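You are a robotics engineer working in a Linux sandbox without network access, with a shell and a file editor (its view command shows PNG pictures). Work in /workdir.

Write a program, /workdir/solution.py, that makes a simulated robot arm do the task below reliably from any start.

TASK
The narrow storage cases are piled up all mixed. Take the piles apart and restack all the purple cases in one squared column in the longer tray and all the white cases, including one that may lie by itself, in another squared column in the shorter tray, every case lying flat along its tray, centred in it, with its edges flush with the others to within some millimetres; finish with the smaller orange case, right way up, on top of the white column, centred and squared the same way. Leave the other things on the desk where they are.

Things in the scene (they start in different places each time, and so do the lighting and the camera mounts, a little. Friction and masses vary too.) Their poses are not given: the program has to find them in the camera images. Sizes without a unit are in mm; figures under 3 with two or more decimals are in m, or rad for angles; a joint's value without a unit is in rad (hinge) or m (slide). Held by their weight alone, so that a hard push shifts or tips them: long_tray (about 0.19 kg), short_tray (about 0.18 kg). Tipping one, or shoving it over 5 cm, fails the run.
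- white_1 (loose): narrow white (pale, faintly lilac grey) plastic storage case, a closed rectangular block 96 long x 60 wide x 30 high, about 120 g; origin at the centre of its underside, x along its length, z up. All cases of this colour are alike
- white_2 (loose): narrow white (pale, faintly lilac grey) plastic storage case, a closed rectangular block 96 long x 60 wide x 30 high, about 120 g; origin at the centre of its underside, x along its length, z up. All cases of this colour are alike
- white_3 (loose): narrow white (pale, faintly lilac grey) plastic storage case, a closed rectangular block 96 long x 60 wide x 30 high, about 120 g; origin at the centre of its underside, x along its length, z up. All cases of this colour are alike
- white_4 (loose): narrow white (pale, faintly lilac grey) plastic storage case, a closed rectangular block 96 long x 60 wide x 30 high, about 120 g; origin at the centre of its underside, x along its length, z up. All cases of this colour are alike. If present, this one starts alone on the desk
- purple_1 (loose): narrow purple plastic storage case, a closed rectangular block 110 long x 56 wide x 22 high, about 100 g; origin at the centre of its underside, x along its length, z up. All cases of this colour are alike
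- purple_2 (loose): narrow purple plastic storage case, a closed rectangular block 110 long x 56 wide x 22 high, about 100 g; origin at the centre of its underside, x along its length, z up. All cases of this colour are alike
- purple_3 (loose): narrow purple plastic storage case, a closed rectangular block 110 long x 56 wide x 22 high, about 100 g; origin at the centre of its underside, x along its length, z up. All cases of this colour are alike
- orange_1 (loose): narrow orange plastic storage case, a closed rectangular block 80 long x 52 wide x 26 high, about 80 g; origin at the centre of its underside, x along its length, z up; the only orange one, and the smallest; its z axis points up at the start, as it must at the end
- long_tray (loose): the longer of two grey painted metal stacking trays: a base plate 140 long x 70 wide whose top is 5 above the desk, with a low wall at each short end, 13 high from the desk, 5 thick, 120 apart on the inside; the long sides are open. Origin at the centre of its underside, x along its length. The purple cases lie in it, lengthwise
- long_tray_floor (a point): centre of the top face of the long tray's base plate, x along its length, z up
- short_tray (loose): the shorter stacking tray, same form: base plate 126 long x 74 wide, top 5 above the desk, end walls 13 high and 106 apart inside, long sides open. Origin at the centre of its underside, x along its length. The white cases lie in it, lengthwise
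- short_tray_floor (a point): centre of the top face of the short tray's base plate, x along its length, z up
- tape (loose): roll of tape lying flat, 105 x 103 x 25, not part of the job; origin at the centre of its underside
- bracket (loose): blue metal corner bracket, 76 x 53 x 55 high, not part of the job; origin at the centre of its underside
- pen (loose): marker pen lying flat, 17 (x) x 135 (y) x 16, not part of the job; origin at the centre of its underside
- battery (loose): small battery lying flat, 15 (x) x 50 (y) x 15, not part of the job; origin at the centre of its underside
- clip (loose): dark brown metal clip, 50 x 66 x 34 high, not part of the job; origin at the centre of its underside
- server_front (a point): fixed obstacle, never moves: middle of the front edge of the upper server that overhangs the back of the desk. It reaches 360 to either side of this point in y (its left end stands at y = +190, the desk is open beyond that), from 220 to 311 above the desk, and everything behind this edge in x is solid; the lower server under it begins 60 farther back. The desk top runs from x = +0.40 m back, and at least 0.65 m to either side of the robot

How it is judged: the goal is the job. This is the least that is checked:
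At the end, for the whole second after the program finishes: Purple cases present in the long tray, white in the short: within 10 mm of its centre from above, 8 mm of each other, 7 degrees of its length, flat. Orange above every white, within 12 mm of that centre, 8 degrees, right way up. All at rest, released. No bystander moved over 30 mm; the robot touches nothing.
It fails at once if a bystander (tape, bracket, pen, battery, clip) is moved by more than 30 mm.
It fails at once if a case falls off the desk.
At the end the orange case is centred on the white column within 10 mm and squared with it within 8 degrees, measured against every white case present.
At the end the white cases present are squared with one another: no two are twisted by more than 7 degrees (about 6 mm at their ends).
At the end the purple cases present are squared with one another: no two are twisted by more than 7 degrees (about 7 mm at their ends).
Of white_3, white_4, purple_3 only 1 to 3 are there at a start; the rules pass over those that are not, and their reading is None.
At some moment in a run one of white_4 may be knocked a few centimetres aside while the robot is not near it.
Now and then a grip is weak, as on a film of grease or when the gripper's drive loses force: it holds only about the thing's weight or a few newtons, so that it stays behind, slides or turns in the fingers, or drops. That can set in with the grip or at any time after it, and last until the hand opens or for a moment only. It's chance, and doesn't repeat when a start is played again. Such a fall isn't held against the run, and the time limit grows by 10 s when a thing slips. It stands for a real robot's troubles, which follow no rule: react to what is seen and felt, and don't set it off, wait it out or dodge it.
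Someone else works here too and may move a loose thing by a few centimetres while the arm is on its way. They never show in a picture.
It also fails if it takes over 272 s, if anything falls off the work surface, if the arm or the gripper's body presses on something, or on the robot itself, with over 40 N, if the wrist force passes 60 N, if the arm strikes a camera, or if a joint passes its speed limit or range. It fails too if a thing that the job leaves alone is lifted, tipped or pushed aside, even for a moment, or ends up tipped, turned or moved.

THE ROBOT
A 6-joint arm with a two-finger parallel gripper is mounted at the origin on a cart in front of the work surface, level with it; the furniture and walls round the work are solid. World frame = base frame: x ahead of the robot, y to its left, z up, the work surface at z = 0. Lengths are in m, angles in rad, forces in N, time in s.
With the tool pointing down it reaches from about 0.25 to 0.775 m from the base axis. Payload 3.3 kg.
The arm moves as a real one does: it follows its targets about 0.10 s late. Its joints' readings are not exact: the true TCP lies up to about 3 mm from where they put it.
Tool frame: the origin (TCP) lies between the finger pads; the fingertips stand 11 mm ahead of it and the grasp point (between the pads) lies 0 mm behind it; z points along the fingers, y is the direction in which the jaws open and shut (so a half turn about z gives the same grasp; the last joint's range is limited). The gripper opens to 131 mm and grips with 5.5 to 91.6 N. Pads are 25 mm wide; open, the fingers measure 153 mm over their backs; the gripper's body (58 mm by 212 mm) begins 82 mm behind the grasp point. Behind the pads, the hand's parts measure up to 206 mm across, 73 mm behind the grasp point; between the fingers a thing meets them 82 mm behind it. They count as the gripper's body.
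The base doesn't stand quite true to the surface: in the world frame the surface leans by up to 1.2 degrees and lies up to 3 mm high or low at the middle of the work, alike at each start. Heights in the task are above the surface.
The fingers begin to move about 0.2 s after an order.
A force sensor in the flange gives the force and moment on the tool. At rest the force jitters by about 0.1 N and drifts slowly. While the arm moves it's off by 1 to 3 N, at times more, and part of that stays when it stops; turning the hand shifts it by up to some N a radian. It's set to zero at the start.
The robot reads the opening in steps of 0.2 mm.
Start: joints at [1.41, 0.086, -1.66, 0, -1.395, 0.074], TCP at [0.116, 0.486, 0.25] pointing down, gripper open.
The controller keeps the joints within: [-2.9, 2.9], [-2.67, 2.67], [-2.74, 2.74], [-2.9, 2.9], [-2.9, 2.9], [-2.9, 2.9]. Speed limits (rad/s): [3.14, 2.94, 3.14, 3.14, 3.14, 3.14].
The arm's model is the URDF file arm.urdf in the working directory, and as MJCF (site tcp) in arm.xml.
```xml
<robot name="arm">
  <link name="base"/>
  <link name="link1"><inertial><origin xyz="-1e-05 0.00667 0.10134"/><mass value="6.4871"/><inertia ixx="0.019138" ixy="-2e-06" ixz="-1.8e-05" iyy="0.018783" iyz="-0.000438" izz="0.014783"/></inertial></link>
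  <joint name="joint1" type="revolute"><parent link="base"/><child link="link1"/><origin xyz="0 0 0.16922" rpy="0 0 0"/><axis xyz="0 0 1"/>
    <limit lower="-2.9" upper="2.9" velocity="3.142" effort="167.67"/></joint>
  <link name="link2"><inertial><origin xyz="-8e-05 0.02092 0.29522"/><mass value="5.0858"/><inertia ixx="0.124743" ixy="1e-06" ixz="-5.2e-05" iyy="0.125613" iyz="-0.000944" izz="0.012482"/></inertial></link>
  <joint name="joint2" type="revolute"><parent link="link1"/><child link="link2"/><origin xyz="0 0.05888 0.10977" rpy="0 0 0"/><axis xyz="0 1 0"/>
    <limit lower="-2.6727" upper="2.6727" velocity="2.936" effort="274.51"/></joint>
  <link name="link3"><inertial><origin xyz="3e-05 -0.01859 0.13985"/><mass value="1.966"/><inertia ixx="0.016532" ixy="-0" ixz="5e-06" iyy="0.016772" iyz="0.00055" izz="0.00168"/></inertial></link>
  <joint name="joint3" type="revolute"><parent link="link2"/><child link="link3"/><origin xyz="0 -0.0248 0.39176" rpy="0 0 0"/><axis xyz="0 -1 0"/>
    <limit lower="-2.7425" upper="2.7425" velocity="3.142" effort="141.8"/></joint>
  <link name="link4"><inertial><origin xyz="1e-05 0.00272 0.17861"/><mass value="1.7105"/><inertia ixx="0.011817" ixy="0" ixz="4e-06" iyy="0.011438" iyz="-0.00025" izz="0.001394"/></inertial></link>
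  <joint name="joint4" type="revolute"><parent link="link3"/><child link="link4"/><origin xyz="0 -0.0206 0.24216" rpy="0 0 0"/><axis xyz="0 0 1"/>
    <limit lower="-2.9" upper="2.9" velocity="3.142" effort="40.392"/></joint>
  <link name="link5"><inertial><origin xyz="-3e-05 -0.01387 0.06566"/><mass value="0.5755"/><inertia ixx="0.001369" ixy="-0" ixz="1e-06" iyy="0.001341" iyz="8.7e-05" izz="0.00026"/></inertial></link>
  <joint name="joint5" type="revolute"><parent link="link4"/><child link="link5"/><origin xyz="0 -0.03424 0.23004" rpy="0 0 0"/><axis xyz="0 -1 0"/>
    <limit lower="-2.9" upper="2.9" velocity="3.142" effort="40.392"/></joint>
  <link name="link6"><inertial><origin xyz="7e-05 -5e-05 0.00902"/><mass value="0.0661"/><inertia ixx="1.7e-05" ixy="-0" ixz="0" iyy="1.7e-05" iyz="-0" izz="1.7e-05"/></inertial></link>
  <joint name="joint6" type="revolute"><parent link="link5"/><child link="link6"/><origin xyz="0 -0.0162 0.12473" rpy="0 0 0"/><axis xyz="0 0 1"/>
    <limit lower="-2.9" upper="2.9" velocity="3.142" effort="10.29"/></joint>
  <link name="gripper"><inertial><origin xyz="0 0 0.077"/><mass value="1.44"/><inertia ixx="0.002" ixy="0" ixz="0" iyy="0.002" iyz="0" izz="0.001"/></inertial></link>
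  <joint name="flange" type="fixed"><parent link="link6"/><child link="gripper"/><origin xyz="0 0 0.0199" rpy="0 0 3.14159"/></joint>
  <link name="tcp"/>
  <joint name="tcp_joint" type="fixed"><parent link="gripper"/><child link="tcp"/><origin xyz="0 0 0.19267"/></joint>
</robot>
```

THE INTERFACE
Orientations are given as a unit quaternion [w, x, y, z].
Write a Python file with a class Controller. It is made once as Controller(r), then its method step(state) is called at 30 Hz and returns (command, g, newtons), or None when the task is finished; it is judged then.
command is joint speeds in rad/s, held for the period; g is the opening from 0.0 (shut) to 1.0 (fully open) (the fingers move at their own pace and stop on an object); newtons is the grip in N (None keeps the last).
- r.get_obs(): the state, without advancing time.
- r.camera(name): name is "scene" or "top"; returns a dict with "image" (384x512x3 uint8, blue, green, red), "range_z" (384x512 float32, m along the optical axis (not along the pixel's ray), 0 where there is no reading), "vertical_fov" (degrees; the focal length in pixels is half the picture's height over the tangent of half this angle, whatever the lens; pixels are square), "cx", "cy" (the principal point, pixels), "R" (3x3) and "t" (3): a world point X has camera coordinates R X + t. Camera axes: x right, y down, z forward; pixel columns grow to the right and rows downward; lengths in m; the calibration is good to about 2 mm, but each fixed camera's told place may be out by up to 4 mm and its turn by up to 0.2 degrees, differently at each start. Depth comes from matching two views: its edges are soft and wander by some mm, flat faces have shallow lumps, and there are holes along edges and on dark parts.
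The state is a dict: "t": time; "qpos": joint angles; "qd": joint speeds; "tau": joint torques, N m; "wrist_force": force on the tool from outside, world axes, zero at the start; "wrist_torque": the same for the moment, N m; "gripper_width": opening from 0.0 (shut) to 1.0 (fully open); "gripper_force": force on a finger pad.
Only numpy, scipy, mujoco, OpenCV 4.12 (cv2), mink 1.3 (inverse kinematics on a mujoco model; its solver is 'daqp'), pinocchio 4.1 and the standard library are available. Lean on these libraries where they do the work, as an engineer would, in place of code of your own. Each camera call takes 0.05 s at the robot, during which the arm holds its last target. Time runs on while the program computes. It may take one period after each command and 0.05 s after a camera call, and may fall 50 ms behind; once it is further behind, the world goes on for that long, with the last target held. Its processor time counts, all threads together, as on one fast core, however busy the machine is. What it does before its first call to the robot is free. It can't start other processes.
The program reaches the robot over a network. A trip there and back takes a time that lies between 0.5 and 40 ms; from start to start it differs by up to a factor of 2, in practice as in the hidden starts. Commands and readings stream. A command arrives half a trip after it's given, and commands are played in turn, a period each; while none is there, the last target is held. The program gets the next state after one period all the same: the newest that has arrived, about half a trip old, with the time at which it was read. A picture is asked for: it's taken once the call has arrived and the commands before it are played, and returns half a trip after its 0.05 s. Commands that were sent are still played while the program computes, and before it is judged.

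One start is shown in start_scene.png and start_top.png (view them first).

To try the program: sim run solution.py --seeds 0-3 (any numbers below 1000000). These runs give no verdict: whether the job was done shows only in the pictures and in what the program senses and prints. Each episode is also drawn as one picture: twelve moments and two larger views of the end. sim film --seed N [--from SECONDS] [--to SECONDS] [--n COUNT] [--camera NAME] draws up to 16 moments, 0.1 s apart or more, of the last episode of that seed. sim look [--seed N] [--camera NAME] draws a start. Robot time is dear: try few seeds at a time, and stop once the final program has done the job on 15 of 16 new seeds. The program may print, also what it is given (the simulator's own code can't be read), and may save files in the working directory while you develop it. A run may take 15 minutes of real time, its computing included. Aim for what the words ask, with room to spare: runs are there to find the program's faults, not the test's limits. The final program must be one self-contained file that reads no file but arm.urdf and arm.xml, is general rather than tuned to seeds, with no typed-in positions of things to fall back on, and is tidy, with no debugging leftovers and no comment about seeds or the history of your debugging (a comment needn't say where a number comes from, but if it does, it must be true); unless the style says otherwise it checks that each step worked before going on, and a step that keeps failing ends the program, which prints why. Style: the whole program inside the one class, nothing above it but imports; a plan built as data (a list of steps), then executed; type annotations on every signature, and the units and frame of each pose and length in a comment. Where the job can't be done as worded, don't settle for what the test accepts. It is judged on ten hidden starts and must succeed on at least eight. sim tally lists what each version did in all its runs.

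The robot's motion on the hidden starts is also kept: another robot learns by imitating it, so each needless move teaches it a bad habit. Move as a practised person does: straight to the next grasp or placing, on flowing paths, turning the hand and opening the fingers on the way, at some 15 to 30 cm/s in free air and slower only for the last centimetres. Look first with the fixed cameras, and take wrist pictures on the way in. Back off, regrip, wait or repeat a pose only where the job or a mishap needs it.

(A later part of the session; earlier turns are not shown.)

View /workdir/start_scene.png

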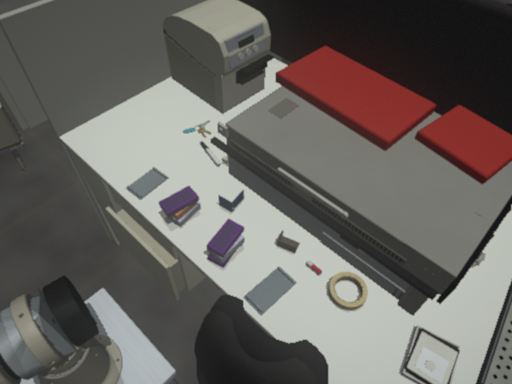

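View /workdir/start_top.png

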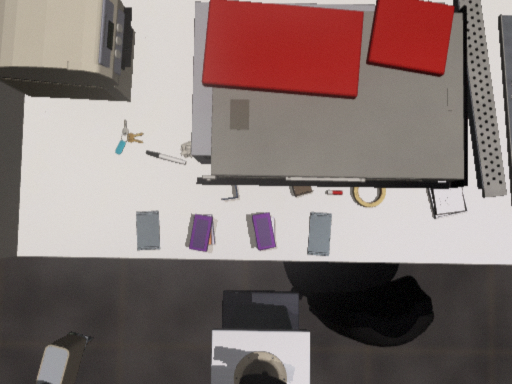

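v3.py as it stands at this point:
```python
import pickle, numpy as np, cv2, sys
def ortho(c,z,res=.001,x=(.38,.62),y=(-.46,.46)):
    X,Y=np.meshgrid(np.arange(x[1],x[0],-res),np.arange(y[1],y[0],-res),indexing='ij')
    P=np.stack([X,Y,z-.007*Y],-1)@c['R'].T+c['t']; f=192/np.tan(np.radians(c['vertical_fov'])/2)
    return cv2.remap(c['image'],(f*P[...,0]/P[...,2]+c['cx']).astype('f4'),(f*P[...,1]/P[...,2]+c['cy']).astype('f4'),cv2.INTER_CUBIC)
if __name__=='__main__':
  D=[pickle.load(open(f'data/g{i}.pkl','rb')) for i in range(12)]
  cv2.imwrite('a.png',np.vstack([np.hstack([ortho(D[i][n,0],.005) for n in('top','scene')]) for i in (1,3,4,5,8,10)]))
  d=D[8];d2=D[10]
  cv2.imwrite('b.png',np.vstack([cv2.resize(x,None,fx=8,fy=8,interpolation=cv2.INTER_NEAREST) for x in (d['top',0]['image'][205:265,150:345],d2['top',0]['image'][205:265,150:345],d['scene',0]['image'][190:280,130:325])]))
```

```bash
cd /workdir; cat > solution.py <<'E'
import itertools
from collections.abc import Callable, Generator
from dataclasses import dataclass, field, replace
from typing import Any

import cv2
import mink
import mujoco
import numpy as np
from scipy import ndimage
from scipy.spatial.transform import Rotation


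class Controller:
    """Sorts mixed piles of cases into two trays and tops the white column with the orange case.

    Lengths are in m, angles in rad, forces in N and times in s, unless a comment says otherwise.
    Desk frame: x, y as the scene camera measures them, z the height above the desk.
    Arm frame: x, y of the robot's base frame as its joints measure them, z the height above the desk.
    A thing's pose is [x, y, yaw] in the desk frame. A hand pose is the TCP's [x, y, z, yaw] in the
    arm frame, with the fingers pointing at the desk and the jaws opening across the direction yaw.
    """

    Command = tuple[np.ndarray, float, float]
    Motion = Generator[Command, None, Any]

    DT = 1 / 30
    # Length, width and height; a tray's height is that of its floor.
    SIZE = {"white": (0.096, 0.060, 0.030), "purple": (0.110, 0.056, 0.022), "orange": (0.080, 0.052, 0.026),
            "long": (0.140, 0.070, 0.005), "short": (0.126, 0.074, 0.005)}
    TRAY_OF = {"purple": "long", "white": "short", "orange": "short"}
    WALL_HEIGHT = 0.013
    # A case's lid has an inner panel; its distance from the lid's back end, front end and sides.
    PANEL_INSET = (0.008, 0.014, 0.009)
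    # Weights on blue, green and red whose sum rises from the panel to the rim around it.
    PANEL_CONTRAST = {"white": (0.0, 1.0, 0.0), "purple": (0.5, -1.0, 0.5), "orange": (-0.3, 0.3, 0.7)}
    WORK_X, WORK_Y = (0.39, 0.65), (-0.54, 0.60)  # searched part of the desk, desk frame
    SERVER_UNDERSIDE = 0.22  # above the desk

    FULL_OPENING = 0.131
    FINGERTIP = 0.011  # ahead of the TCP
    BODY_HALF = (0.029, 0.106)  # gripper body, along the direction yaw and along the jaws
    BODY_SPAN = (0.073, 0.17)  # gripper body, from and to this far above the TCP
    TIP_GAP = 0.007  # fingertips above the underside of the case they grip
    GRIP_FORCE = 18.0
    TOUCH_FORCE = 4.0
    BUMP_FORCE = 14.0

    SPEED, CREEP, ACCELERATION = 0.28, 0.012, 0.8  # m/s, m/s, m/s^2
    TURN_RADIUS = 0.2  # a turn of the hand counts as a path of this many m per rad
    SEAT_ERROR = (0.005, np.radians(3.5))  # a case farther than this from its tray's pose is placed again
    MAX_FAILURES = 5  # in a row
    MAX_TRANSFERS = 24

    @dataclass(eq=False)
    class Thing:
        """A tray, or the top case of a stack; kind is None for an uncovered case not yet seen."""
        kind: str | None
        pose: np.ndarray  # [x, y, yaw], desk frame
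        top: float  # height of the lid, or of the tray's floor, above the desk
        info: np.ndarray = field(default_factory=lambda: np.zeros((3, 3)))  # inverse covariance of pose

    @dataclass
    class View:
        """One picture and its geometry in the desk frame."""
        image: np.ndarray
        depth: np.ndarray  # along the optical axis
        height: np.ndarray  # above the desk, per pixel; 1 where unknown
        project: np.ndarray  # 3x4, desk frame to pixels
        eye: np.ndarray  # camera position

    @dataclass
    class Grasp:
        """How the hand sits on a case, in the case's own frame."""
        case: "Controller.Thing"
        turn: float  # hand yaw minus case yaw
        slide: float  # TCP from the case's centre, along the hand's direction yaw
        rise: float  # TCP above the case's underside
        span: float  # size of the case between the jaws
        opening: float  # of the jaws, on the way in and out

    @dataclass
    class Step:
        """One entry of a plan."""
        action: Callable[["Controller.Step"], "Controller.Motion"]
        grasp: "Controller.Grasp | None" = None
        site: "Controller.Thing | None" = None  # a tray, or a bare spot on the desk (kind None)

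    class Failure(Exception):
        """A step did not work; the message says why."""

    def __init__(self, r: Any) -> None:
        cv2.setNumThreads(1)
        self.r = r
        model = mujoco.MjModel.from_xml_path("arm.xml")
        self.commanded = mink.Configuration(model)
        self.measured = mink.Configuration(model)
        self.tcp_task = mink.FrameTask("tcp", "site", position_cost=1.0, orientation_cost=0.3)
        self.limits = [mink.ConfigurationLimit(model),
                       mink.VelocityLimit(model, {f"joint{i}": 2.0 for i in range(1, 7)})]
        self.pixels = np.dstack([*np.meshgrid(np.arange(512), np.arange(384)), np.ones((384, 512))]).astype(np.float32)

        self.state: dict[str, Any] = {}
        self.hand = np.zeros(4)  # commanded hand pose
        self.opening = self.FULL_OPENING  # commanded
        self.desk = np.zeros(3)  # base-frame height of the desk: desk @ [x, y, 1]
        self.to_base: dict[str, np.ndarray] = {}  # per camera, 4x4, desk frame to the base frame it reports in
        # Arm-frame xy minus desk-frame xy is offset.reshape(2, 2) @ [1, y]; a Kalman filter's state.
        self.offset = np.zeros(4)
        self.offset_cov = np.diag([0.003, 0.004, 0.003, 0.006]) ** 2
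        self.server_x = np.inf  # front edge of the overhang, desk frame
        self.clutter = np.zeros((0, 3))  # points on everything but the cases and trays, desk frame
        self.trays: dict[str, Controller.Thing] = {}
        self.cases: list[Controller.Thing] = []
        self.held: Controller.Grasp | None = None
        self.lost_track = False
        self.program = self._run()

    def step(self, state: dict[str, Any]) -> Command | None:
        self.state = state
        return next(self.program, None)

    # ------------------------------------------------------------------ planning

    def _run(self) -> Motion:
        """Plan for what can be seen, carry the plan out, and plan again for what that uncovers."""
        self.commanded.update(self.state["qpos"])
        try:
            self._first_look()
        except self.Failure as failure:
            print(f"Stopped: {failure}")
            return
        self.hand = self._measured_hand()
        failures = 0
        for _ in range(self.MAX_TRANSFERS):
            try:
                plan = self._plan()
                for step in plan:
                    yield from step.action(step)
                if not plan:
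                    yield from self._withdraw()
                    if not self._plan():
                        self._report()
                        return
                if any(step.action == self._release for step in plan):
                    failures = 0
            except self.Failure as failure:
                failures += 1
                print(f"{self.state['t']:.1f} s: {failure}")
                if failures >= self.MAX_FAILURES:
                    print(f"Stopped after {failures} failures in a row: {failure}")
                    return
        print("Stopped: the cases do not stay where they are put")

    def _plan(self) -> list[Step]:
        """The steps that move the next case; none when the job is done."""
        if self.lost_track:
            return [self.Step(self._stand_back_and_survey)]
        if self.held:
            site = self._site_for(self.held) or self._bare_spot(self.held)
            return [self.Step(action, self.held, site) for action in (self._carry, self._touch_down, self._release)]
        waiting = [case for case in self.cases if not self._seated(case)]
        if not waiting:
            return []
        moves = []
        for case in waiting:
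            grasp = self._choose_grasp(case) if case.kind else None
            if grasp is None:
                continue
            site = self._site_for(grasp)
            if site is not None:
                rank = 0 if self._tray_under(case) else 2 if case.kind == "orange" else 1
            elif self._tray_under(case) or self._bottom(case) > 0.012 or case.kind != "orange":
                rank, site = 3, self._bare_spot(grasp)
            else:
                continue
            moves.append((rank, np.linalg.norm(case.pose[:2] - self.hand[:2]), grasp, site))
        if not moves:
            self.lost_track = True
            raise self.Failure("no remaining case can be seen and reached")
        _, _, grasp, site = min(moves, key=lambda move: move[:2])
        actions = (self._reach, self._grip, self._carry, self._touch_down, self._release)
        return [self.Step(action, grasp, site) for action in actions]

    def _bottom(self, case: Thing) -> float:
        """Height of a case's underside above the desk."""
        return case.top - self.SIZE[case.kind][2]

    def _tray_under(self, case: Thing) -> Thing | None:
        return next((tray for tray in self.trays.values()
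                     if np.linalg.norm(case.pose[:2] - tray.pose[:2]) < 0.045), None)

    def _only(self, kind: str, height: float) -> bool:
        """Whether a stack of this height can be made of cases of one kind, or of none."""
        each = self.SIZE[kind][2]
        return height > -0.004 and abs(height - each * round(height / each)) < 0.0035

    def _difference(self, pose: np.ndarray, other: np.ndarray) -> np.ndarray:
        """pose minus other, counting a half turn as none."""
        return np.r_[pose[:2] - other[:2], (pose[2] - other[2] + np.pi / 2) % np.pi - np.pi / 2]

    def _in_column(self, case: Thing, tray: Thing) -> bool:
        """Whether a stack has the right kind of case on top, squared with the tray, at the right height."""
        kind = "purple" if tray.kind == "long" else "white"
        error = self._difference(case.pose, tray.pose)
        if case.kind is None:
            return self._only(kind, case.top - tray.top)
        return (self.TRAY_OF[case.kind] == tray.kind and self._only(kind, self._bottom(case) - tray.top)
                and np.linalg.norm(error[:2]) < self.SEAT_ERROR[0] and abs(error[2]) < self.SEAT_ERROR[1])

    def _seated(self, case: Thing) -> bool:
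        tray = self._tray_under(case)
        return bool(case.kind and tray and self._in_column(case, tray)
                    and not (case.kind == "orange" and self._whites_left()))

    def _whites_left(self) -> bool:
        """Whether a white case is in the hand, or may lie anywhere but in its column."""
        if self.held and self.held.case.kind == "white":
            return True
        for case in self.cases:
            tray = self._tray_under(case)
            if tray and self._in_column(case, tray):
                continue
            hidden = (self._bottom(case) if case.kind else case.top) - (tray.top if tray else 0.0)
            covers_white = not self._only("purple", hidden) and tray is not self.trays["short"]
            if case.kind == "white" or covers_white:
                return True
        return False

    def _support(self, site: Thing, case: Thing) -> Thing:
        """What the case will rest on at a site."""
        if site.kind is None:
            return site
        for other in self.cases:
            if self._tray_under(other) is site:
                if other is not case:
                    return other
                if self._bottom(case) > 0.02:
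                    return self.Thing(None, site.pose, self._bottom(case))
        return site

    def _target(self, site: Thing, case: Thing) -> Thing:
        """The case as it should lie at a site: between flush with its support and centred in the tray."""
        support = self._support(site, case)
        pose = site.pose + (0.6 * self._difference(support.pose, site.pose) if support.kind else 0.0)
        pose[2] = case.pose[2] + self._difference(pose, case.pose)[2]
        return self.Thing(case.kind, pose, support.top + self.SIZE[case.kind][2])

    def _site_for(self, grasp: Grasp) -> Thing | None:
        """The case's tray, if its column is ready for it and there is room for the hand."""
        case = grasp.case
        tray = self.trays[self.TRAY_OF[case.kind]]
        support = self._support(tray, case)
        if support is not tray and (support.kind == "orange" or not self._in_column(support, tray)):
            return None
        if case.kind == "orange" and self._whites_left():
            return None
        return tray if self._room(grasp, self._target(tray, case), (case, support), True) > 0.002 else None

    def _bare_spot(self, grasp: Grasp) -> Thing:
        """A place on the desk to park a case: well clear of everything and little out of the way."""
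        case = grasp.case
        tray = self.trays[self.TRAY_OF[case.kind]]
        row = np.mean([other.pose[0] for other in self.trays.values()])
        spots = np.array(list(itertools.product(row + np.array([0.0, 0.02]), np.arange(-0.42, 0.52, 0.01))))
        points = np.vstack([self._obstacles(() if self._bottom(case) > 0.012 else (case,)),
                            *map(self._outline, self.trays.values())])
        apart = (np.abs(spots[:, None] - points[None, :, :2]) - [0.06, 0.0]).max(axis=2)
        apart[(np.abs(spots[:, None, 0] - points[None, :, 0]) > 0.07)] = 1.0
        detour = np.linalg.norm(spots - case.pose[:2], axis=1) + np.linalg.norm(spots - tray.pose[:2], axis=1)
        best = np.argmin(detour + 30 * np.maximum(0.12 - apart.min(axis=1), 0.0))
        return self.Thing(None, np.r_[spots[best], tray.pose[2]], 0.0)

    def _choose_grasp(self, case: Thing) -> Grasp | None:
        """Across the middle of the case if there is room for the hand, else off centre or lengthwise."""
        length, width, _ = self.SIZE[case.kind]
        for turn, span, slide, play in ((0.0, width, 0.0, 0.032), (0.0, width, 0.0, 0.016),
                                        (0.0, width, -0.02, 0.016), (0.0, width, 0.02, 0.016),
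                                        (np.pi / 2, length, 0.0, 0.02)):
            turn = self._difference(np.r_[0.0, 0.0, case.pose[2] + turn], np.zeros(3))[2] - case.pose[2]
            grasp = self.Grasp(case, turn, slide, self.TIP_GAP + self.FINGERTIP, span, span + play)
            if self._room(grasp, case, (case,), False) > 0.004:
                return grasp
        return None

    def _outline(self, thing: Thing) -> np.ndarray:
        """Points over a thing's top, desk frame; an unseen case counts as a generous square."""
        length, width = self.SIZE[thing.kind][:2] if thing.kind else (0.12, 0.1)
        grid = np.array(list(itertools.product(np.linspace(-0.5, 0.5, 9), np.linspace(-0.5, 0.5, 5))))
        xy = thing.pose[:2] + (grid * [length, width]) @ self._axes(thing.pose[2])
        return np.c_[xy, np.full(len(xy), thing.top)]

    def _obstacles(self, leave_out: tuple[Thing, ...]) -> np.ndarray:
        """Points on the clutter and the stacks, desk frame."""
        return np.vstack([self.clutter, *(self._outline(case) for case in self.cases if case not in leave_out)])

    def _room(self, grasp: Grasp, at: Thing, leave_out: tuple[Thing, ...], laden: bool) -> float:
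        """Least sideways gap round the hand (and its load, if laden) with the grasped case lying as `at`."""
        yaw = at.pose[2] + grasp.turn
        centre = at.pose[:2] + grasp.slide * self._axes(yaw)[0]
        z = self._bottom(at) + grasp.rise
        parts = [(centre, yaw, (0.013, grasp.opening / 2 + 0.013), z - self.FINGERTIP),
                 (centre, yaw, (0.015, grasp.opening / 2 + 0.025), z + 0.025),
                 (centre, yaw, self.BODY_HALF, z + self.BODY_SPAN[0] - 0.005)]
        if laden:
            parts.append((at.pose[:2], at.pose[2], np.array(self.SIZE[at.kind][:2]) / 2, self._bottom(at)))
        points = self._obstacles(leave_out)
        gaps = [self._x_limit(z, yaw) - centre[0]]
        for middle, angle, half, lowest in parts:
            local = (points[points[:, 2] > lowest - 0.002, :2] - middle) @ self._axes(angle).T
            gaps.append((np.abs(local) - half).max(axis=1).min(initial=1.0))
        return min(gaps)

    def _x_limit(self, z: float | np.ndarray, yaw: float | np.ndarray) -> float | np.ndarray:
        """Largest x of the TCP at which the wrist and the gripper's body keep clear of the overhang."""
        body = self.BODY_HALF[0] * np.abs(np.cos(yaw)) + self.BODY_HALF[1] * np.abs(np.sin(yaw))
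        below = np.maximum(self.SERVER_UNDERSIDE - 0.01 - self.BODY_SPAN[1] - z, 0.0)
        return self.server_x - 0.008 - np.maximum(0.04, body - below)

    def _report(self) -> None:
        for case in self.cases:
            error = self._difference(case.pose, self._tray_under(case).pose)
            print(f"Done: {case.kind} on top at {case.top * 1e3:.0f} mm, {np.linalg.norm(error[:2]) * 1e3:.1f} mm "
                  f"and {np.degrees(abs(error[2])):.1f} degrees off its tray")

    # ------------------------------------------------------------------ steps

    def _reach(self, step: Step) -> Motion:
        """Bring the open jaws round the case, checking on the way in that it still lies there."""
        grasp = step.grasp
        self.opening = grasp.opening

        def aim() -> np.ndarray:
            self._look(("scene",))
            if grasp.case not in self.cases or self.lost_track:
                raise self.Failure(f"the {grasp.case.kind} case is not where it was")
            if self._room(grasp, grasp.case, (grasp.case,), False) < 0.002:
                raise self.Failure(f"there is no room round the {grasp.case.kind} case any more")
            if step.site.kind and self._site_for(grasp) is None:
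                raise self.Failure(f"the {step.site.kind} tray is not ready any more")
            return self._hand_pose(grasp, grasp.case)

        yield from self._travel(self._hand_pose(grasp, grasp.case), grasp.case.top - self._bottom(grasp.case), aim)

    def _grip(self, step: Step) -> Motion:
        """Close on the case, check its width, and see where it sits in the hand."""
        grasp, case = step.grasp, step.grasp.case
        self.opening = 0.0
        yield from self._wait(0.1)
        self._look(("top",), skip=case)
        yield from self._wait(1.2, lambda: self.state["gripper_force"] > 0.3 and self._gap() < grasp.span + 0.004)
        yield from self._wait(self.DT)
        if abs(self._gap() - grasp.span) > 0.004:
            gap, self.opening, self.lost_track = self._gap(), grasp.opening, True
            yield from self._wait(0.5)
            raise self.Failure(f"the jaws closed to {gap * 1e3:.0f} mm on the {case.kind} case")
        self._see_in_hand(grasp, case, self._look(("scene",), skip=case), learn=True)
        self.cases.remove(case)
        if self._bottom(case) > 0.015:
            self.cases.append(self.Thing(None, case.pose.copy(), self._bottom(case)))
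        self.held = grasp

    def _carry(self, step: Step) -> Motion:
        """Take the case to just above its place, checking on the way in that the place has not moved."""
        grasp, site = step.grasp, step.site

        def goal() -> np.ndarray:
            return self._hand_pose(grasp, self._target(site, grasp.case)) + [0.0, 0.0, 0.002, 0.0]

        def aim() -> np.ndarray:
            self._look(("scene",))
            if self.lost_track or (site.kind and self._site_for(grasp) is None):
                raise self.Failure(f"the place for the {grasp.case.kind} case has changed")
            return goal()

        yield from self._travel(goal(), self.WALL_HEIGHT, aim)

    def _touch_down(self, step: Step) -> Motion:
        """Lower the case until it is borne, and shift it if the picture shows it off its place."""
        grasp = step.grasp
        target = self._target(step.site, grasp.case)
        for tries_left in (2, 1, 0):
            level = self._hand_pose(grasp, target)[2]
            yield from self._feel_down(level - 0.008)
            early = self._measured_hand()[2] - level
            lying = replace(target, pose=target.pose.copy(), top=target.top + (early if early > 0.004 else 0.0))
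            self._see_in_hand(grasp, lying, self._look(("scene",), skip=self._support(step.site, grasp.case)), False)
            error = np.linalg.norm(lying.pose[:2] - target.pose[:2])
            if error < 0.003 or step.site.kind is None or not tries_left:
                break
            shift = np.r_[target.pose[:2] - lying.pose[:2], 0.0, 0.0]
            up = np.array([0.0, 0.0, 0.005, 0.0])
            yield from self._follow(self._timed(self._rounded(
                [self.hand, self.hand + up, self.hand + up + shift, self.hand + shift + up / 3])))
        support = self._support(step.site, grasp.case)
        self.cases = [case for case in self.cases if case is not support]
        grasp.case.pose, grasp.case.top, grasp.case.info = lying.pose, target.top, np.zeros((3, 3))

    def _release(self, step: Step) -> Motion:
        """Open the jaws, looking the desk over meanwhile."""
        self.opening, self.held = step.grasp.opening, None
        self.cases.append(step.grasp.case)
        yield from self._wait(self.DT)
        self._look(("top",), skip=step.grasp.case)
        if not (yield from self._wait(1.5, lambda: self._gap() > step.grasp.span + 0.006)):
            raise self.Failure("the jaws did not open")

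    def _withdraw(self) -> Motion:
        """Lift the hand off the finished column and check the result."""
        height = max(self._floor(self.hand[:2], self.hand[:2]) + 0.06, self.hand[2] + 0.005)
        yield from self._follow(self._timed(self._rounded([self.hand, np.r_[self.hand[:2], height, self.hand[3]]])))
        yield from self._wait(0.15)
        self._look(("scene", "top"))

    def _stand_back_and_survey(self, step: Step) -> Motion:
        """Take the hand off the desk, out of the top camera's way, and find everything afresh."""
        spot = np.array([0.30, max(self.hand[1], 0.08), 0.19, 0.0])  # hand pose, left of the chair
        if np.linalg.norm(spot - self.hand) > 0.01:
            yield from self._travel(spot, None, None)
        yield from self._wait(0.2)
        self._survey([self._view(name, self.r.camera(name)) for name in ("top", "scene")])

    def _hand_pose(self, grasp: Grasp, at: Thing) -> np.ndarray:
        """The hand pose for this grasp with the case lying as `at`."""
        yaw = at.pose[2] + grasp.turn
        xy = at.pose[:2] + self.offset.reshape(2, 2) @ [1.0, at.pose[1]] + grasp.slide * self._axes(yaw)[0]
        return np.r_[xy, self._bottom(at) + grasp.rise, yaw]

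    def _see_in_hand(self, grasp: Grasp, lying: Thing, views: list[View], learn: bool) -> None:
        """Find the gripped case at rest. The jaws centre it, which shows the camera's offset from the arm."""
        hand = self._measured_hand()
        along, across = self._axes(hand[3])
        model = np.kron(np.eye(2), [1.0, lying.pose[1]])
        lying.pose = np.r_[hand[:2] - model @ self.offset - grasp.slide * along, hand[3] - grasp.turn]
        fit = self._locate(lying, views, 0.012, 0.0)
        if fit.pose is None:
            return
        row = across @ model
        variance = row @ self.offset_cov @ row + 0.0008 ** 2
        surprise = across @ (lying.pose[:2] - fit.pose[:2])
        if surprise ** 2 > 12 * variance:
            return
        gain = self.offset_cov @ row / variance
        self.offset += gain * surprise
        self.offset_cov -= np.outer(gain, row @ self.offset_cov)
        lying.pose[:2] = fit.pose[:2]
        grasp.slide = along @ (hand[:2] - model @ self.offset - fit.pose[:2])
        if learn:
            grasp.rise = hand[2] - self._bottom(lying)

    # ------------------------------------------------------------------ motion

    def _axes(self, yaw: float) -> np.ndarray:
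        """Rows: the unit vectors along and across the direction yaw."""
        return np.array([[np.cos(yaw), np.sin(yaw)], [-np.sin(yaw), np.cos(yaw)]])

    def _gap(self) -> float:
        return self.state["gripper_width"] * self.FULL_OPENING

    def _measured_hand(self) -> np.ndarray:
        self.measured.update(self.state["qpos"])
        tcp = self.measured.get_transform_frame_to_world("tcp", "site")
        (x, y, z), axis = tcp.translation(), tcp.rotation().as_matrix()[:, 0]
        return np.array([x, y, z - self.desk @ [x, y, 1.0], np.arctan2(axis[1], axis[0])])

    def _command(self, hand: np.ndarray) -> Command:
        """Joint speeds that take the arm's target to this hand pose in one period."""
        lean = Rotation.from_rotvec([self.desk[1], -self.desk[0], 0.0])
        rotation = lean * Rotation.from_euler("ZX", [hand[3], np.pi])
        position = np.r_[hand[:2], hand[2] + self.desk @ [*hand[:2], 1.0]]
        self.tcp_task.set_target(mink.SE3.from_rotation_and_translation(
            mink.SO3.from_matrix(rotation.as_matrix()), position))
        speeds = mink.solve_ik(self.commanded, [self.tcp_task], self.DT, "daqp", 1e-6, limits=self.limits)
        self.commanded.integrate_inplace(speeds, self.DT)
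        self.hand = hand.copy()
        return speeds, min(self.opening / self.FULL_OPENING, 1.0), self.GRIP_FORCE

    def _wait(self, seconds: float, until: Callable[[], bool] = lambda: False) -> Motion:
        """Hold still for a time, or until a condition holds; returns whether it did."""
        for _ in range(round(seconds / self.DT)):
            if until():
                return True
            yield self._command(self.hand)
        return until()

    def _floor(self, start: np.ndarray, end: np.ndarray) -> float:
        """Height of the tallest thing under the fingers or their load on the line between two xy points."""
        points = self._obstacles(())
        line = end - start
        share = np.clip((points[:, :2] - start) @ line / max(line @ line, 1e-9), 0.0, 1.0)
        distance = np.linalg.norm(points[:, :2] - start - share[:, None] * line, axis=1)
        heights = np.where(distance < 0.07, points[:, 2], points[:, 2] - self.BODY_SPAN[0])
        return max(heights[distance < 0.125].max(initial=0.0), self.WALL_HEIGHT)

    def _route(self, goal: np.ndarray, depth: float | None) -> list[np.ndarray]:
        """Corner poses of a path up, over the stacks and down; the last `depth` of it is straight down."""
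        start = self.hand
        under = self.held.rise if self.held else self.FINGERTIP  # lowest point below the TCP
        line = goal[:2] - start[:2]
        distance = np.linalg.norm(line)
        if distance < 0.003 and abs(goal[3] - start[3]) < 0.05:
            return [start, goal]
        corners = [start.copy(), goal.copy()]
        if min(start[0], goal[0]) < self.WORK_X[0] and min(start[1], goal[1]) < 0.0:
            corners.insert(1, np.array([0.45, 0.08, 0.0, 0.0]))  # keeps the hand away from the chair
        near_start = self._floor(start[:2], start[:2]) + under
        near_goal = self._floor(goal[:2], goal[:2]) + under
        corners[0][2] = max(start[2], near_start + (0.04 if start[2] < near_start + 0.01 else 0.015))
        corners[-1][2] = goal[2] if depth is None else max(near_goal, goal[2] + depth) + 0.04
        legs = np.linalg.norm(np.diff(np.array(corners)[:, :2], axis=0), axis=1)
        if len(corners) == 3:
            corners[1][2] = np.interp(legs[0], [0.0, legs.sum()], [corners[0][2], corners[2][2]])
        for a, b in itertools.pairwise(corners):
            for share in np.linspace(0.0, 1.0, 15):
                point = a + share * (b - a)
                need = self._floor(point[:2], point[:2]) + under + 0.025
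                if point[2] < need:
                    lower, higher = sorted((a, b), key=lambda corner: corner[2])
                    weight = 1.0 - share if lower is a else share
                    lower[2] = min(need, lower[2] + (need - point[2]) / max(weight, 1e-3)) if need > higher[2] \
                        else min(higher[2], lower[2] + (need - point[2]) / max(weight, 1e-3))
                    if need > higher[2]:
                        lower[2] = higher[2] = need
        return [start, *corners, goal]

    def _rounded(self, corners: list[np.ndarray]) -> np.ndarray:
        """Dense hand poses along a polyline with its corners rounded off."""
        corners = [corners[0], *(b for a, b in itertools.pairwise(corners) if np.linalg.norm(b - a) > 1e-4)]
        path = [corners[0]]
        share = np.linspace(0.0, 1.0, 25)[:, None]
        for before, corner, after in zip(corners, corners[1:], corners[2:]):
            ends = []
            for other in (before, after):
                leg = other - corner
                upright = np.linalg.norm(leg[:2]) < 1e-4
                reach = min(0.035 / np.linalg.norm(leg), 0.9) if upright else min(0.09 / np.linalg.norm(leg), 0.5)
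                ends.append(corner + reach * leg)
            path.extend((1 - share) ** 2 * ends[0] + 2 * share * (1 - share) * corner + share ** 2 * ends[1])
        return np.array([*path, corners[-1]])

    def _timed(self, path: np.ndarray) -> np.ndarray:
        """One hand pose per period along a path: brisk in free air, slow at the end."""
        scale = np.array([1.0, 1.0, 1.0, self.TURN_RADIUS])
        length = np.r_[0.0, np.cumsum(np.linalg.norm(np.diff(path, axis=0) * scale, axis=1))]
        if length[-1] < 2e-4:
            return path[-1:]
        s = np.linspace(0.0, length[-1], int(length[-1] / 0.002) + 5)
        path = np.column_stack([np.interp(s, length, column) for column in path.T])
        path[:, 0] = np.minimum(path[:, 0], np.maximum(self._x_limit(path[:, 2], path[:, 3]),
                                                       np.maximum(path[0, 0] - s, path[-1, 0] - s[::-1])))
        bend = np.linalg.norm(np.gradient(np.gradient(path * scale, s, axis=0), s, axis=0), axis=1)
        limit = np.minimum(self.SPEED ** 2, 1.5 * self.ACCELERATION / (ndimage.uniform_filter1d(bend, 5) + 1e-6))
        limit = np.minimum(limit, (0.025 + 5.0 * s[::-1]) ** 2)
        limit[[0, -1]] = 0.0
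        gain = 2 * self.ACCELERATION * s
        limit = np.minimum.accumulate(limit - gain) + gain
        limit = np.minimum.accumulate((limit + gain)[::-1])[::-1] - gain
        speed = np.sqrt(np.maximum(limit, 0.0))
        times = np.r_[0.0, np.cumsum(2 * np.diff(s) / (speed[1:] + speed[:-1]))]
        ticks = np.arange(-self.DT, times[-1] + 2 * self.DT, self.DT)
        poses = np.column_stack([np.interp(ticks, times, column) for column in path.T])
        return ndimage.uniform_filter1d(poses, 3, axis=0, mode="nearest")[1:]

    def _travel(self, goal: np.ndarray, depth: float | None, aim: Callable[[], np.ndarray] | None) -> Motion:
        """Move to a hand pose in one sweep. Where the path turns down, aim() gives the goal afresh."""
        for _ in range(self.MAX_FAILURES):
            poses = self._timed(self._rounded(self._route(goal, depth)))
            if aim is None:
                yield from self._follow(poses)
                return
            turn = int(np.argmax(np.linalg.norm(poses[:, :2] - goal[:2], axis=1) < 0.012))
            yield from self._follow(poses[:turn])
            change = aim() - goal
            goal = goal + change
            if np.linalg.norm(change[:3]) < 0.008 and abs(change[3]) < 0.12:
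                rest = poses[turn:]
                blend = np.minimum(np.arange(1, len(rest) + 1) / min(8, len(rest)), 1.0)[:, None]
                yield from self._follow(rest + change * blend ** 2 * (3 - 2 * blend), landing=True)
                return
        raise self.Failure("the goal keeps moving")

    def _follow(self, poses: np.ndarray, landing: bool = False) -> Motion:
        """Play hand poses, watching the grip and the wrist. A landing ends early when the load is borne."""
        forces = [self.state["wrist_force"]]
        for pose in poses:
            yield self._command(pose)
            yield from self._check_grip()
            forces.append(self.state["wrist_force"])
            push = forces[-1] - np.median(forces[-10:], axis=0)
            if landing and self.held and push[2] > 2 * self.TOUCH_FORCE:
                yield self._command(self._measured_hand() + [0.0, 0.0, 0.002, 0.0])
                yield from self._wait(0.3)
                return
            if np.linalg.norm(push) > self.BUMP_FORCE and pose[2] <= poses[0, 2] + 1e-4:
                yield self._command(self._measured_hand())
                yield from self._wait(0.2)
                self.lost_track = True
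                raise self.Failure("the hand bumped into something")

    def _check_grip(self) -> Motion:
        """Stop and fail if the jaws have closed on nothing."""
        if self.held and self._gap() < self.held.span - 0.008:
            kind, self.opening = self.held.case.kind, self.held.opening
            self.held, self.lost_track = None, True
            yield from self._wait(0.1)
            raise self.Failure(f"the {kind} case slipped out of the hand")

    def _feel_down(self, lowest: float) -> Motion:
        """Creep down until the load is borne, at most to a TCP height, then take the pressure off."""
        forces = [self.state["wrist_force"][2]]
        while forces[-1] - np.median(forces[-12:]) < self.TOUCH_FORCE and forces[-1] - forces[0] < 2 * self.TOUCH_FORCE:
            if self._measured_hand()[2] < lowest:
                break
            yield self._command(self.hand - [0.0, 0.0, self.CREEP * self.DT, 0.0])
            yield from self._check_grip()
            forces.append(self.state["wrist_force"][2])
        yield self._command(np.r_[self.hand[:2], self._measured_hand()[2] - 0.0005, self.hand[3]])

    # ------------------------------------------------------------------ seeing

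    @dataclass
    class Fit:
        """Result of looking for a thing: pose is None if it was not found, and hidden says whether it could be."""
        pose: np.ndarray | None = None  # [x, y, yaw], desk frame
        info: np.ndarray | None = None
        hidden: bool = False
        score: float = 0.0

    def _first_look(self) -> None:
        """Find the desk, the overhang, the trays and the piles, and line the two cameras up."""
        shots = {name: self.r.camera(name) for name in ("top", "scene")}
        planes = {}
        for name, shot in shots.items():
            self.to_base[name] = np.eye(4)
            points = self._points(self._view(name, shot))
            planes[name] = self._desk_plane(points[self._over_desk(points) & (np.abs(points[:, 2]) < 0.025)][::3])
            self.to_base[name][2, [0, 1, 3]] = planes[name]
        self.desk = np.mean(list(planes.values()), axis=0)
        top, scene = (self._view(name, shot) for name, shot in shots.items())
        self.trays = self._find_trays(top)

        # The top camera's xy minus the scene camera's, as a linear function of y.
        normal, right = np.diag([0.01, 0.005, 0.01, 0.005]) ** -2.0 * np.eye(4) if False else np.diag(
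            np.array([0.01, 0.005, 0.01, 0.005]) ** -2.0), np.zeros(4)
        for thing in [*self.trays.values(), *self._find_cases([top, scene])]:
            fits = [self._search_and_fit(thing, [view], 0.02, 0.25) for view in (top, scene)]
            if all(fit.pose is not None for fit in fits):
                weight = np.linalg.inv(sum(np.linalg.inv(fit.info)[:2, :2] for fit in fits) + 1e-6 * np.eye(2))
                model = np.kron(np.eye(2), [1.0, thing.pose[1]])
                normal += model.T @ weight @ model
                right += model.T @ weight @ (fits[0].pose - fits[1].pose)[:2]
        shift = np.linalg.solve(normal, right)
        self.to_base["top"][:2, [3, 1]] += shift.reshape(2, 2)
        self.offset = 0.4 * shift
        top = self._view("top", shots["top"])

        points = self._points(top)
        overhang = points[(points[:, 2] > self.SERVER_UNDERSIDE) & (points[:, 0] > 0.5) & (np.abs(points[:, 1]) < 0.3)]
        self.server_x = float(np.percentile(overhang[:, 0], 0.3))
        self._survey([top, scene])

    def _view(self, name: str, shot: dict[str, Any]) -> View:
        depth = shot["range_z"]
        focal = depth.shape[0] / 2 / np.tan(np.radians(shot["vertical_fov"]) / 2)
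        lens = np.array([[focal, 0.0, shot["cx"]], [0.0, focal, shot["cy"]], [0.0, 0.0, 1.0]])
        project = lens @ np.c_[shot["R"], shot["t"]] @ self.to_base[name]
        inverse = np.linalg.inv(project[:, :3])
        eye = -inverse @ project[:, 3]
        height = np.where(depth > 0, depth * (self.pixels @ inverse[2].astype(np.float32)) + np.float32(eye[2]), -9)
        height = np.where(depth > 0, height, cv2.dilate(height, np.ones((3, 3))))
        height[height < -8] = 1.0
        return self.View(shot["image"], depth, height, project, eye)

    def _points(self, view: View) -> np.ndarray:
        """The view's depth readings as desk-frame points."""
        valid = view.depth > 0
        return (self.pixels[valid] * view.depth[valid, None]) @ np.linalg.inv(view.project[:, :3]).T + view.eye

    def _over_desk(self, points: np.ndarray) -> np.ndarray:
        return ((points[..., 0] > self.WORK_X[0]) & (points[..., 0] < self.WORK_X[1])
                & (points[..., 1] > self.WORK_Y[0]) & (points[..., 1] < self.WORK_Y[1]))

    def _desk_plane(self, points: np.ndarray) -> np.ndarray:
        """[a, b, c] of the plane z = a x + b y + c under whatever lies on it."""
        design, keep = np.c_[points[:, :2], np.ones(len(points))], np.ones(len(points), bool)
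        for band in (0.012, 0.007, 0.005, 0.005, 0.005):
            plane = np.linalg.lstsq(design[keep], points[keep, 2], rcond=None)[0]
            keep = np.abs(points[:, 2] - design @ plane) < band
        return plane

    def _patch(self, view: View, picture: np.ndarray, pose: np.ndarray, z: float, half: np.ndarray,
               pitch: float) -> np.ndarray:
        """A picture redrawn on the level z round a pose, `half` pixels each way, columns along its yaw."""
        axes = self._axes(pose[2]).T * pitch
        plane = np.vstack([np.c_[axes, pose[:2] - axes @ half], [0.0, 0.0, z], [0.0, 0.0, 1.0]])
        return cv2.warpPerspective(picture, view.project @ plane, tuple(2 * half + 1), borderMode=cv2.BORDER_REPLICATE,
                                   flags=cv2.INTER_LINEAR | cv2.WARP_INVERSE_MAP)

    def _find_trays(self, top: View) -> dict[str, Thing]:
        """Try both trays on every low, dark patch of the desk and keep the best pair."""
        pitch, middle = 0.004, np.array([np.mean(self.WORK_X), np.mean(self.WORK_Y), 0.0])
        half = np.round(np.array([np.ptp(self.WORK_X), np.ptp(self.WORK_Y)]) / 2 / pitch).astype(int)
        red = self._patch(top, top.image, middle, 0.005, half, pitch)[..., 2]
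        low = np.abs(self._patch(top, top.height, middle, 0.005, half, pitch) - 0.005) < 0.014
        inside = ndimage.distance_transform_edt(np.pad(low & (red < 0.9 * np.median(red[low])), 1))[1:-1, 1:-1] * pitch
        found = {"long": [], "short": []}
        while inside.max() > 0.02:
            row, column = np.unravel_index(inside.argmax(), inside.shape)
            inside[max(row - 10, 0):row + 11] = 0.0
            seed = middle + np.r_[(np.array([column, row]) - half) * pitch, 0.0]
            for kind, fits in found.items():
                fit = self._search_and_fit(self.Thing(kind, seed, self.SIZE[kind][2]), [top], 0.05, 0.7)
                if fit.pose is not None:
                    fits.append(fit)
        pairs = [pair for pair in itertools.product(*found.values())
                 if np.linalg.norm(pair[0].pose[:2] - pair[1].pose[:2]) > 0.06]
        if not pairs:
            raise self.Failure("the two trays were not found")
        best = max(pairs, key=lambda pair: pair[0].score + pair[1].score)
        return {kind: self.Thing(kind, fit.pose, self.SIZE[kind][2]) for kind, fit in zip(found, best)}

    def _find_cases(self, views: list[View]) -> list[Thing]:
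        """Rough poses of the case-sized plateaus in the first view, tallest first."""
        top = views[0]
        points = (self.pixels * top.depth[..., None]) @ np.linalg.inv(top.project[:, :3]).T + top.eye
        tall = cv2.dilate((top.height > 0.18).astype(np.uint8), np.ones((5, 5))) > 0
        height = cv2.medianBlur(top.height, 3)
        height[tall | ~ndimage.binary_closing(self._over_desk(points))] = 0.0
        cases = []
        while (core := cv2.erode(height, cv2.getStructuringElement(cv2.MORPH_ELLIPSE, (7, 7)))).max() > 0.014:
            seed = np.unravel_index(core.argmax(), core.shape)
            labels, _ = ndimage.label(height > core[seed] - 0.007)
            region = labels == labels[seed]
            height[cv2.dilate(region.astype(np.uint8), np.ones((7, 7))) > 0] = 0.0
            xy = points[region & (top.depth > 0), :2]
            spread, directions = np.linalg.eigh(np.cov(xy.T))
            width, length = np.sqrt(12 * spread)
            if 0.06 < length < 0.14 and 0.035 < width < 0.085:
                pose = np.r_[xy.mean(axis=0), np.arctan(directions[1, 1] / (directions[0, 1] + 1e-9))]
                case = self.Thing(None, pose, float(np.median(top.height[region])))
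                if self._identify(case, views):
                    case.top = self._stack_height(case, views)
                    cases.append(case)
        return cases

    def _lid(self, case: Thing, views: list[View]) -> tuple[np.ndarray, np.ndarray]:
        """Colours and heights seen on the middle of a case's lid."""
        colours, heights = [], []
        for view in views:
            height = self._patch(view, view.height, case.pose, case.top, np.array([10, 5]), 0.003)
            level = np.abs(height - case.top) < 0.008
            colours.append(self._patch(view, view.image, case.pose, case.top, np.array([10, 5]), 0.003)[level])
            heights.append(height[level])
        return np.vstack(colours), np.hstack(heights)

    def _identify(self, case: Thing, views: list[View]) -> bool:
        """Set a case's kind from the colour of its lid."""
        colours, _ = self._lid(case, views)
        if len(colours) < 50:
            return False
        blue, green, red = np.median(colours, axis=0)
        case.kind = "orange" if red > 1.4 * blue else "purple" if green < 0.78 * blue else "white"
        return True

    def _stack_height(self, case: Thing, views: list[View]) -> float:
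        """The measured height of a lid, rounded to a stack of whole cases if one is that high."""
        _, heights = self._lid(case, views)
        seen = float(np.mean(heights)) + 0.0005 if len(heights) else case.top
        tray = self._tray_under(case)
        stacks = np.array([sum(count * self.SIZE[kind][2] for kind, count in zip(self.TRAY_OF, counts))
                           for counts in itertools.product(range(4), range(5), range(1 if case.kind == "orange" else 2))])
        stacks += self.SIZE[case.kind][2] + (tray.top if tray else 0.0)
        nearest = stacks[np.argmin(np.abs(stacks - seen))]
        return float(nearest if abs(nearest - seen) < 0.004 else seen)

    def _survey(self, views: list[View]) -> None:
        """Find every stack afresh in a clear pair of views (top, scene); all else that stands up is clutter."""
        for tray in self.trays.values():
            self._track(tray, views)
        self.cases = []
        for case in self._find_cases(views):
            fits = [self._search_and_fit(replace(case, pose=case.pose + [0.0, 0.0, flip]), views, 0.016, 0.3)
                    for flip in (0.0, np.pi)]
            fit = max(fits, key=lambda each: each.score)
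            if fit.pose is not None:
                case.pose, case.info = fit.pose, fit.info
                self.cases.append(case)
        points = self._points(views[0])
        points = points[self._over_desk(points) & (points[:, 2] > 0.016) & (points[:, 2] < 0.15)
                        & (points[:, 0] < self.server_x - 0.012) & (points[:, 0] > self.WORK_X[0] + 0.015)]
        for thing in [*self.cases, *self.trays.values()]:
            local = (points[:, :2] - thing.pose[:2]) @ self._axes(thing.pose[2]).T
            margin = 0.03 if thing in self.cases else 0.005
            outside = (np.abs(local) > np.array(self.SIZE[thing.kind][:2]) / 2 + margin).any(axis=1)
            points = points[outside | (points[:, 2] > thing.top + 0.018)]
        self.clutter = points[::3]
        self.lost_track = False

    def _look(self, names: tuple[str, ...], skip: Thing | None = None) -> list[View]:
        """Take pictures and bring every thing that shows in them up to date."""
        views = [self._view(name, self.r.camera(name)) for name in names]
        for thing in [*self.cases, *self.trays.values()]:
            if thing is not skip:
                self._track(thing, views)
        return views

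    def _track(self, thing: Thing, views: list[View]) -> None:
        if thing.kind is None:
            case = replace(thing)
            if self._identify(case, views):
                fit = self._search_and_fit(case, views, 0.026, 0.9)
                if fit.pose is not None:
                    thing.kind, thing.pose, thing.info = case.kind, fit.pose, fit.info
                    thing.top = self._stack_height(thing, views)
            return
        fit = self._locate(thing, views, 0.06, 0.6)
        if fit.pose is None:
            self.lost_track |= not fit.hidden and thing in self.cases
            return
        change = fit.pose - thing.pose
        if np.linalg.norm(change[:2]) > 0.004 or abs(change[2]) > 0.06:
            thing.pose, thing.info = fit.pose, fit.info
        else:
            thing.info = 0.8 * thing.info + fit.info
            thing.pose = thing.pose + np.linalg.solve(thing.info, fit.info @ change)

    def _locate(self, thing: Thing, views: list[View], reach: float, turn: float) -> Fit:
        """Fit a thing where it is believed to be; failing that, search within a distance and an angle."""
        fit = self._fit(thing, thing.pose, views, turn > 0)
        return fit if fit.pose is not None or fit.hidden else self._search_and_fit(thing, views, reach, turn)

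    def _edges(self, thing: Thing, view: View, yaw: float) -> list[tuple[int, int, float, float, float, float, bool]]:
        """A thing's edges in its own frame: (axis across, outward sign, place, from, to, height, is panel)."""
        half = np.array(self.SIZE[thing.kind][:2]) / 2
        back, front, side = self.PANEL_INSET
        outline = np.array([-half, half])
        panel = outline + [[back, side], [-front, -side]]
        towards_eye = self._axes(yaw) @ (view.eye[:2] - thing.pose[:2])
        edges = []
        for axis, (end, sign) in itertools.product((0, 1), enumerate((-1, 1))):
            if thing.kind in self.TRAY_OF:
                boxes = [(outline, thing.top, False), (panel, thing.top, True)]
            elif sign * towards_eye[axis] > half[axis]:
                boxes = [(outline, 0.0, False)]
            else:
                boxes = [(outline, thing.top if axis else self.WALL_HEIGHT, False)]
            edges += [(axis, sign, box[end, axis], box[0, 1 - axis] + 0.003, box[1, 1 - axis] - 0.003, z, is_panel)
                      for box, z, is_panel in boxes]
        return edges

    def _search_and_fit(self, thing: Thing, views: list[View], reach: float, turn: float) -> Fit:
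        """Slide and turn the thing's edges over the pictures, then refine the best match."""
        pitch, is_case = 0.002, thing.kind in self.TRAY_OF
        size = np.round(np.array(self.SIZE[thing.kind][:2]) / 2 / pitch).astype(int)
        n = round(reach / pitch)
        half = size + n + 8
        contrast = np.float32([self.PANEL_CONTRAST.get(thing.kind, (0.0, 0.3, 0.7))])

        def window(picture: np.ndarray, box: np.ndarray, centre: np.ndarray) -> np.ndarray:
            column, row = half + np.round(centre).astype(int) - n
            return cv2.boxFilter(picture, -1, tuple(box), normalize=False)[row:row + 2 * n + 1, column:column + 2 * n + 1]

        best, pose = -np.inf, thing.pose
        for yaw in thing.pose[2] + 0.07 * np.arange(-round(turn / 0.07), round(turn / 0.07) + 1):
            score, around = 0.0, np.r_[thing.pose[:2], yaw]
            for view in views:
                image = self._patch(view, view.image, around, thing.top, half, pitch).astype(np.float32)
                rise = self._patch(view, view.height, around, thing.top, half, pitch) - np.float32(thing.top)
                seen = cv2.erode((rise < 0.014).astype(np.float32), np.ones((3, 3)))
                light = cv2.blur(cv2.cvtColor(image, cv2.COLOR_BGR2GRAY), (5, 5)) + 10
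                slopes = [cv2.Sobel(image, -1, 1 - axis, axis, scale=1 / 8) for axis in (0, 1)]
                signed = [np.tanh(cv2.transform(slope, contrast) / light / (0.025 if is_case else 0.06)) for slope in slopes]
                strong = [np.tanh(cv2.transform(np.abs(slope), np.ones((1, 3))) / light / 0.25) for slope in slopes]
                ray = self._axes(yaw) @ (thing.pose[:2] - view.eye[:2]) / view.eye[2]
                for axis, sign, place, first, last, z, is_panel in self._edges(thing, view, yaw):
                    edge = strong[axis] if is_case and not is_panel else sign * signed[axis]
                    order = slice(None, None, 1 - 2 * axis)
                    box = np.array([1, round((last - first) / pitch) | 1])[order]
                    centre = np.array([place, (first + last) / 2])[order] + ray * (z - thing.top)
                    score = score + window((edge - 0.25) * seen, box, centre / pitch) * (1.5 - 0.5 * axis)
                if is_case:
                    level = (np.abs(rise) < 0.008) - 2 * (rise < -0.013).astype(np.float32)
                    score = score + 0.1 * window(level, 2 * size - 5, np.zeros(2))
            row, column = np.unravel_index(score.argmax(), score.shape)
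            if score[row, column] > best:
                best = float(score[row, column])
                pose = around + np.r_[(np.array([column, row]) - n) * pitch @ self._axes(yaw), 0.0]
        fit = self._fit(thing, pose, views, turn > 0)
        fit.score, fit.hidden = best if fit.pose is not None else 0.0, False
        return fit

    def _edge_offsets(self, thing: Thing, pose: np.ndarray, view: View) -> np.ndarray:
        """Rows [axis, outward sign, place along the edge, is panel, outward offset, strength] for each visible piece of edge."""
        pieces = []
        for axis, sign, place, first, last, z, is_panel in self._edges(thing, view, pose[2]):
            count = round((last - first) / 0.009)
            pieces += [(axis, sign, place, first + (i + 0.5) * (last - first) / count, z, is_panel) for i in range(count)]
        axis, sign, place, along, z, is_panel = np.array(pieces).T
        steps = np.arange(-6, 7) * 0.001
        out = place[:, None, None] + sign[:, None, None] * steps[:, None]
        side = along[:, None, None] + np.array([-0.003, 0.0, 0.003])
        local = np.stack(np.broadcast_arrays(out, side), axis=-1)
        local[axis == 1] = local[axis == 1][..., ::-1]
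        xy = pose[:2] + local @ self._axes(pose[2])
        pixel = xy @ view.project[:, :2].T + z[:, None, None, None] * view.project[:, 2] + view.project[:, 3]
        pixel = (pixel[..., :2] / pixel[..., 2:]).reshape(len(z), -1, 2).astype(np.float32)
        colour = cv2.remap(view.image, pixel, None, cv2.INTER_LINEAR).reshape(len(z), -1, 3, 3).mean(axis=2)
        height = cv2.remap(view.height, pixel, None, cv2.INTER_NEAREST, borderValue=1.0)
        seen = (height > thing.top + 0.016).mean(axis=1) < 0.05

        profile = colour @ self.PANEL_CONTRAST.get(thing.kind, (0.0, 0.3, 0.7))
        if thing.kind in self.TRAY_OF:
            rim = is_panel == 0
            profile[rim] = np.linalg.norm(colour - colour[:, :2].mean(axis=1, keepdims=True), axis=2)[rim] / 2
        slope = (profile[:, 2:] - profile[:, :-2]) / (colour.mean(axis=(1, 2))[:, None] + 10)
        slope = ndimage.gaussian_filter1d(slope, 0.8, axis=1, mode="nearest")
        peak, rows = slope[:, 1:-1].argmax(axis=1) + 1, np.arange(len(z))
        before, top, after = (slope[rows, peak + i] for i in (-1, 0, 1))
        offset = steps[peak + 1] + 0.001 * np.clip((before - after) / (2 * (before - 2 * top + after) - 1e-9), -1, 1)
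        strength = np.clip(top / 0.03, 0.0, 1.0) * (top >= np.maximum(before, after))
        return np.c_[axis, sign, along, is_panel, offset, strength][seen]

    def _fit(self, thing: Thing, pose: np.ndarray, views: list[View], may_turn: bool) -> Fit:
        """Least-squares fit of a thing's edges from a pose within a few mm, checked against colour and depth."""
        is_case = thing.kind in self.TRAY_OF
        prior = np.diag(np.array([0.02, 0.02, 0.15 if may_turn else 0.003]) ** -2.0)
        for _ in range(2):
            tables = [self._edge_offsets(thing, pose, view) for view in views]
            axis, sign, along, is_panel, offset, strength = np.vstack(tables).T
            if (axis == 0).sum() < 3 or (axis == 1).sum() < 4:
                return self.Fit(hidden=True)
            jacobian = sign[:, None] * np.c_[self._axes(pose[2])[axis.astype(int)], (2 * axis - 1) * along]
            trust = strength ** 2 / np.where((is_panel == 0) & is_case, 0.003, 0.0015) ** 2
            change = np.zeros(3)
            for scale in (0.004, 0.002, 0.0015, 0.0012):
                weight = trust / (1 + ((offset - jacobian @ change) / scale) ** 2)
                info = jacobian.T @ (weight[:, None] * jacobian) + prior
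                change = np.linalg.solve(info, jacobian.T @ (weight * offset))
            pose = pose + change
        agrees = (np.abs(offset - jacobian @ change) < 0.0018) & (strength > 0.4)
        group = np.repeat(np.arange(len(views)), [len(table) for table in tables]) * 2 + is_panel
        for direction in (0, 1):
            votes = [agrees[(axis == direction) & (group == each)] for each in np.unique(group)]
            if not any(vote.sum() >= 3 and vote.mean() > 0.6 for vote in votes):
                return self.Fit()
        if is_case:
            half = np.round((np.array(self.SIZE[thing.kind][:2]) / 2 - 0.009) / 0.003).astype(int)
            rise = np.array([self._patch(view, view.height, pose, thing.top, half, 0.003) for view in views]) - thing.top
            if (rise < -0.012).sum() > 0.15 * (rise < 0.012).sum() or (np.abs(rise) < 0.008).mean() < 0.1:
                return self.Fit()
        return self.Fit(pose, info)
E
python - <<'E'
import re
s=open('/workdir/solution.py').read()
a=s.index("        normal, right = np.diag([0.01"); b=s.index("        for thing in [*self.trays.values(), *self._find_cases")
s=s[:a]+"        normal, right = np.diag(np.array([0.01, 0.005, 0.01, 0.005]) ** -2.0), np.zeros(4)\n"+s[b:]
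open('/workdir/solution.py','w').write(s)
E
cat > off.py <<'E'
import pickle, numpy as np, cv2, time
from solution import Controller
np.set_printoptions(precision=1,suppress=True,linewidth=200)
U=np.array([1e3,1e3,57.3])
class R:
    def __init__(s,d,k=0): s.d=d; s.k=k
    def camera(s,n): return s.d[n,s.k]
def draw(c,v,t,pose=None):
    pose=t.pose if pose is None else pose
    I=c._patch(v,v.image,pose,t.top,np.array([120,80]),.0007).copy()
    if t.kind:
      L,W=np.array(c.SIZE[t.kind][:2])/2/.0007
      for sx in(-1,1):
        for sy in(-1,1):
            p=np.array([120+sx*L,80+sy*W]); 
            for q in (p-[sx*10,0],p-[0,sy*10]): cv2.line(I,tuple((p*16).astype(int)),tuple((q*16).astype(int)),(0,255,0),1,cv2.LINE_AA,4)
    return I
if __name__=='__main__':
  rows=[]
  for i in range(12):
    d=pickle.load(open(f'data/g{i}.pkl','rb')); c=Controller(R(d)); t=time.process_time(); c._first_look(); 
    print(i,round(time.process_time()-t,2),'shift',c.offset/.4*1e3,'srv',round(c.server_x,3),len(c.clutter),'desk',c.desk@[.48,0,1]*1e3)
    V=[c._view(n,d[n,1]) for n in('top','scene')]; row=[]
    for t in [*c.trays.values(),*c.cases]:
        f=[c._fit(t,t.pose,[v],True) for v in V]
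        print('   ',t.kind,round(t.top*1e3,1),round(c._lid(t,V)[1].mean()*1e3,1),t.pose*U,[None if x.pose is None else (x.pose-t.pose)*U for x in f])
        row.append(np.vstack([draw(c,v,t) for v in V]))
    rows.append(np.hstack(row+[row[0]*0]*(5-len(row))))
  cv2.imwrite('a.png',np.vstack([rows[i] for i in(4,5,8,10)]))
E
python off.py
```

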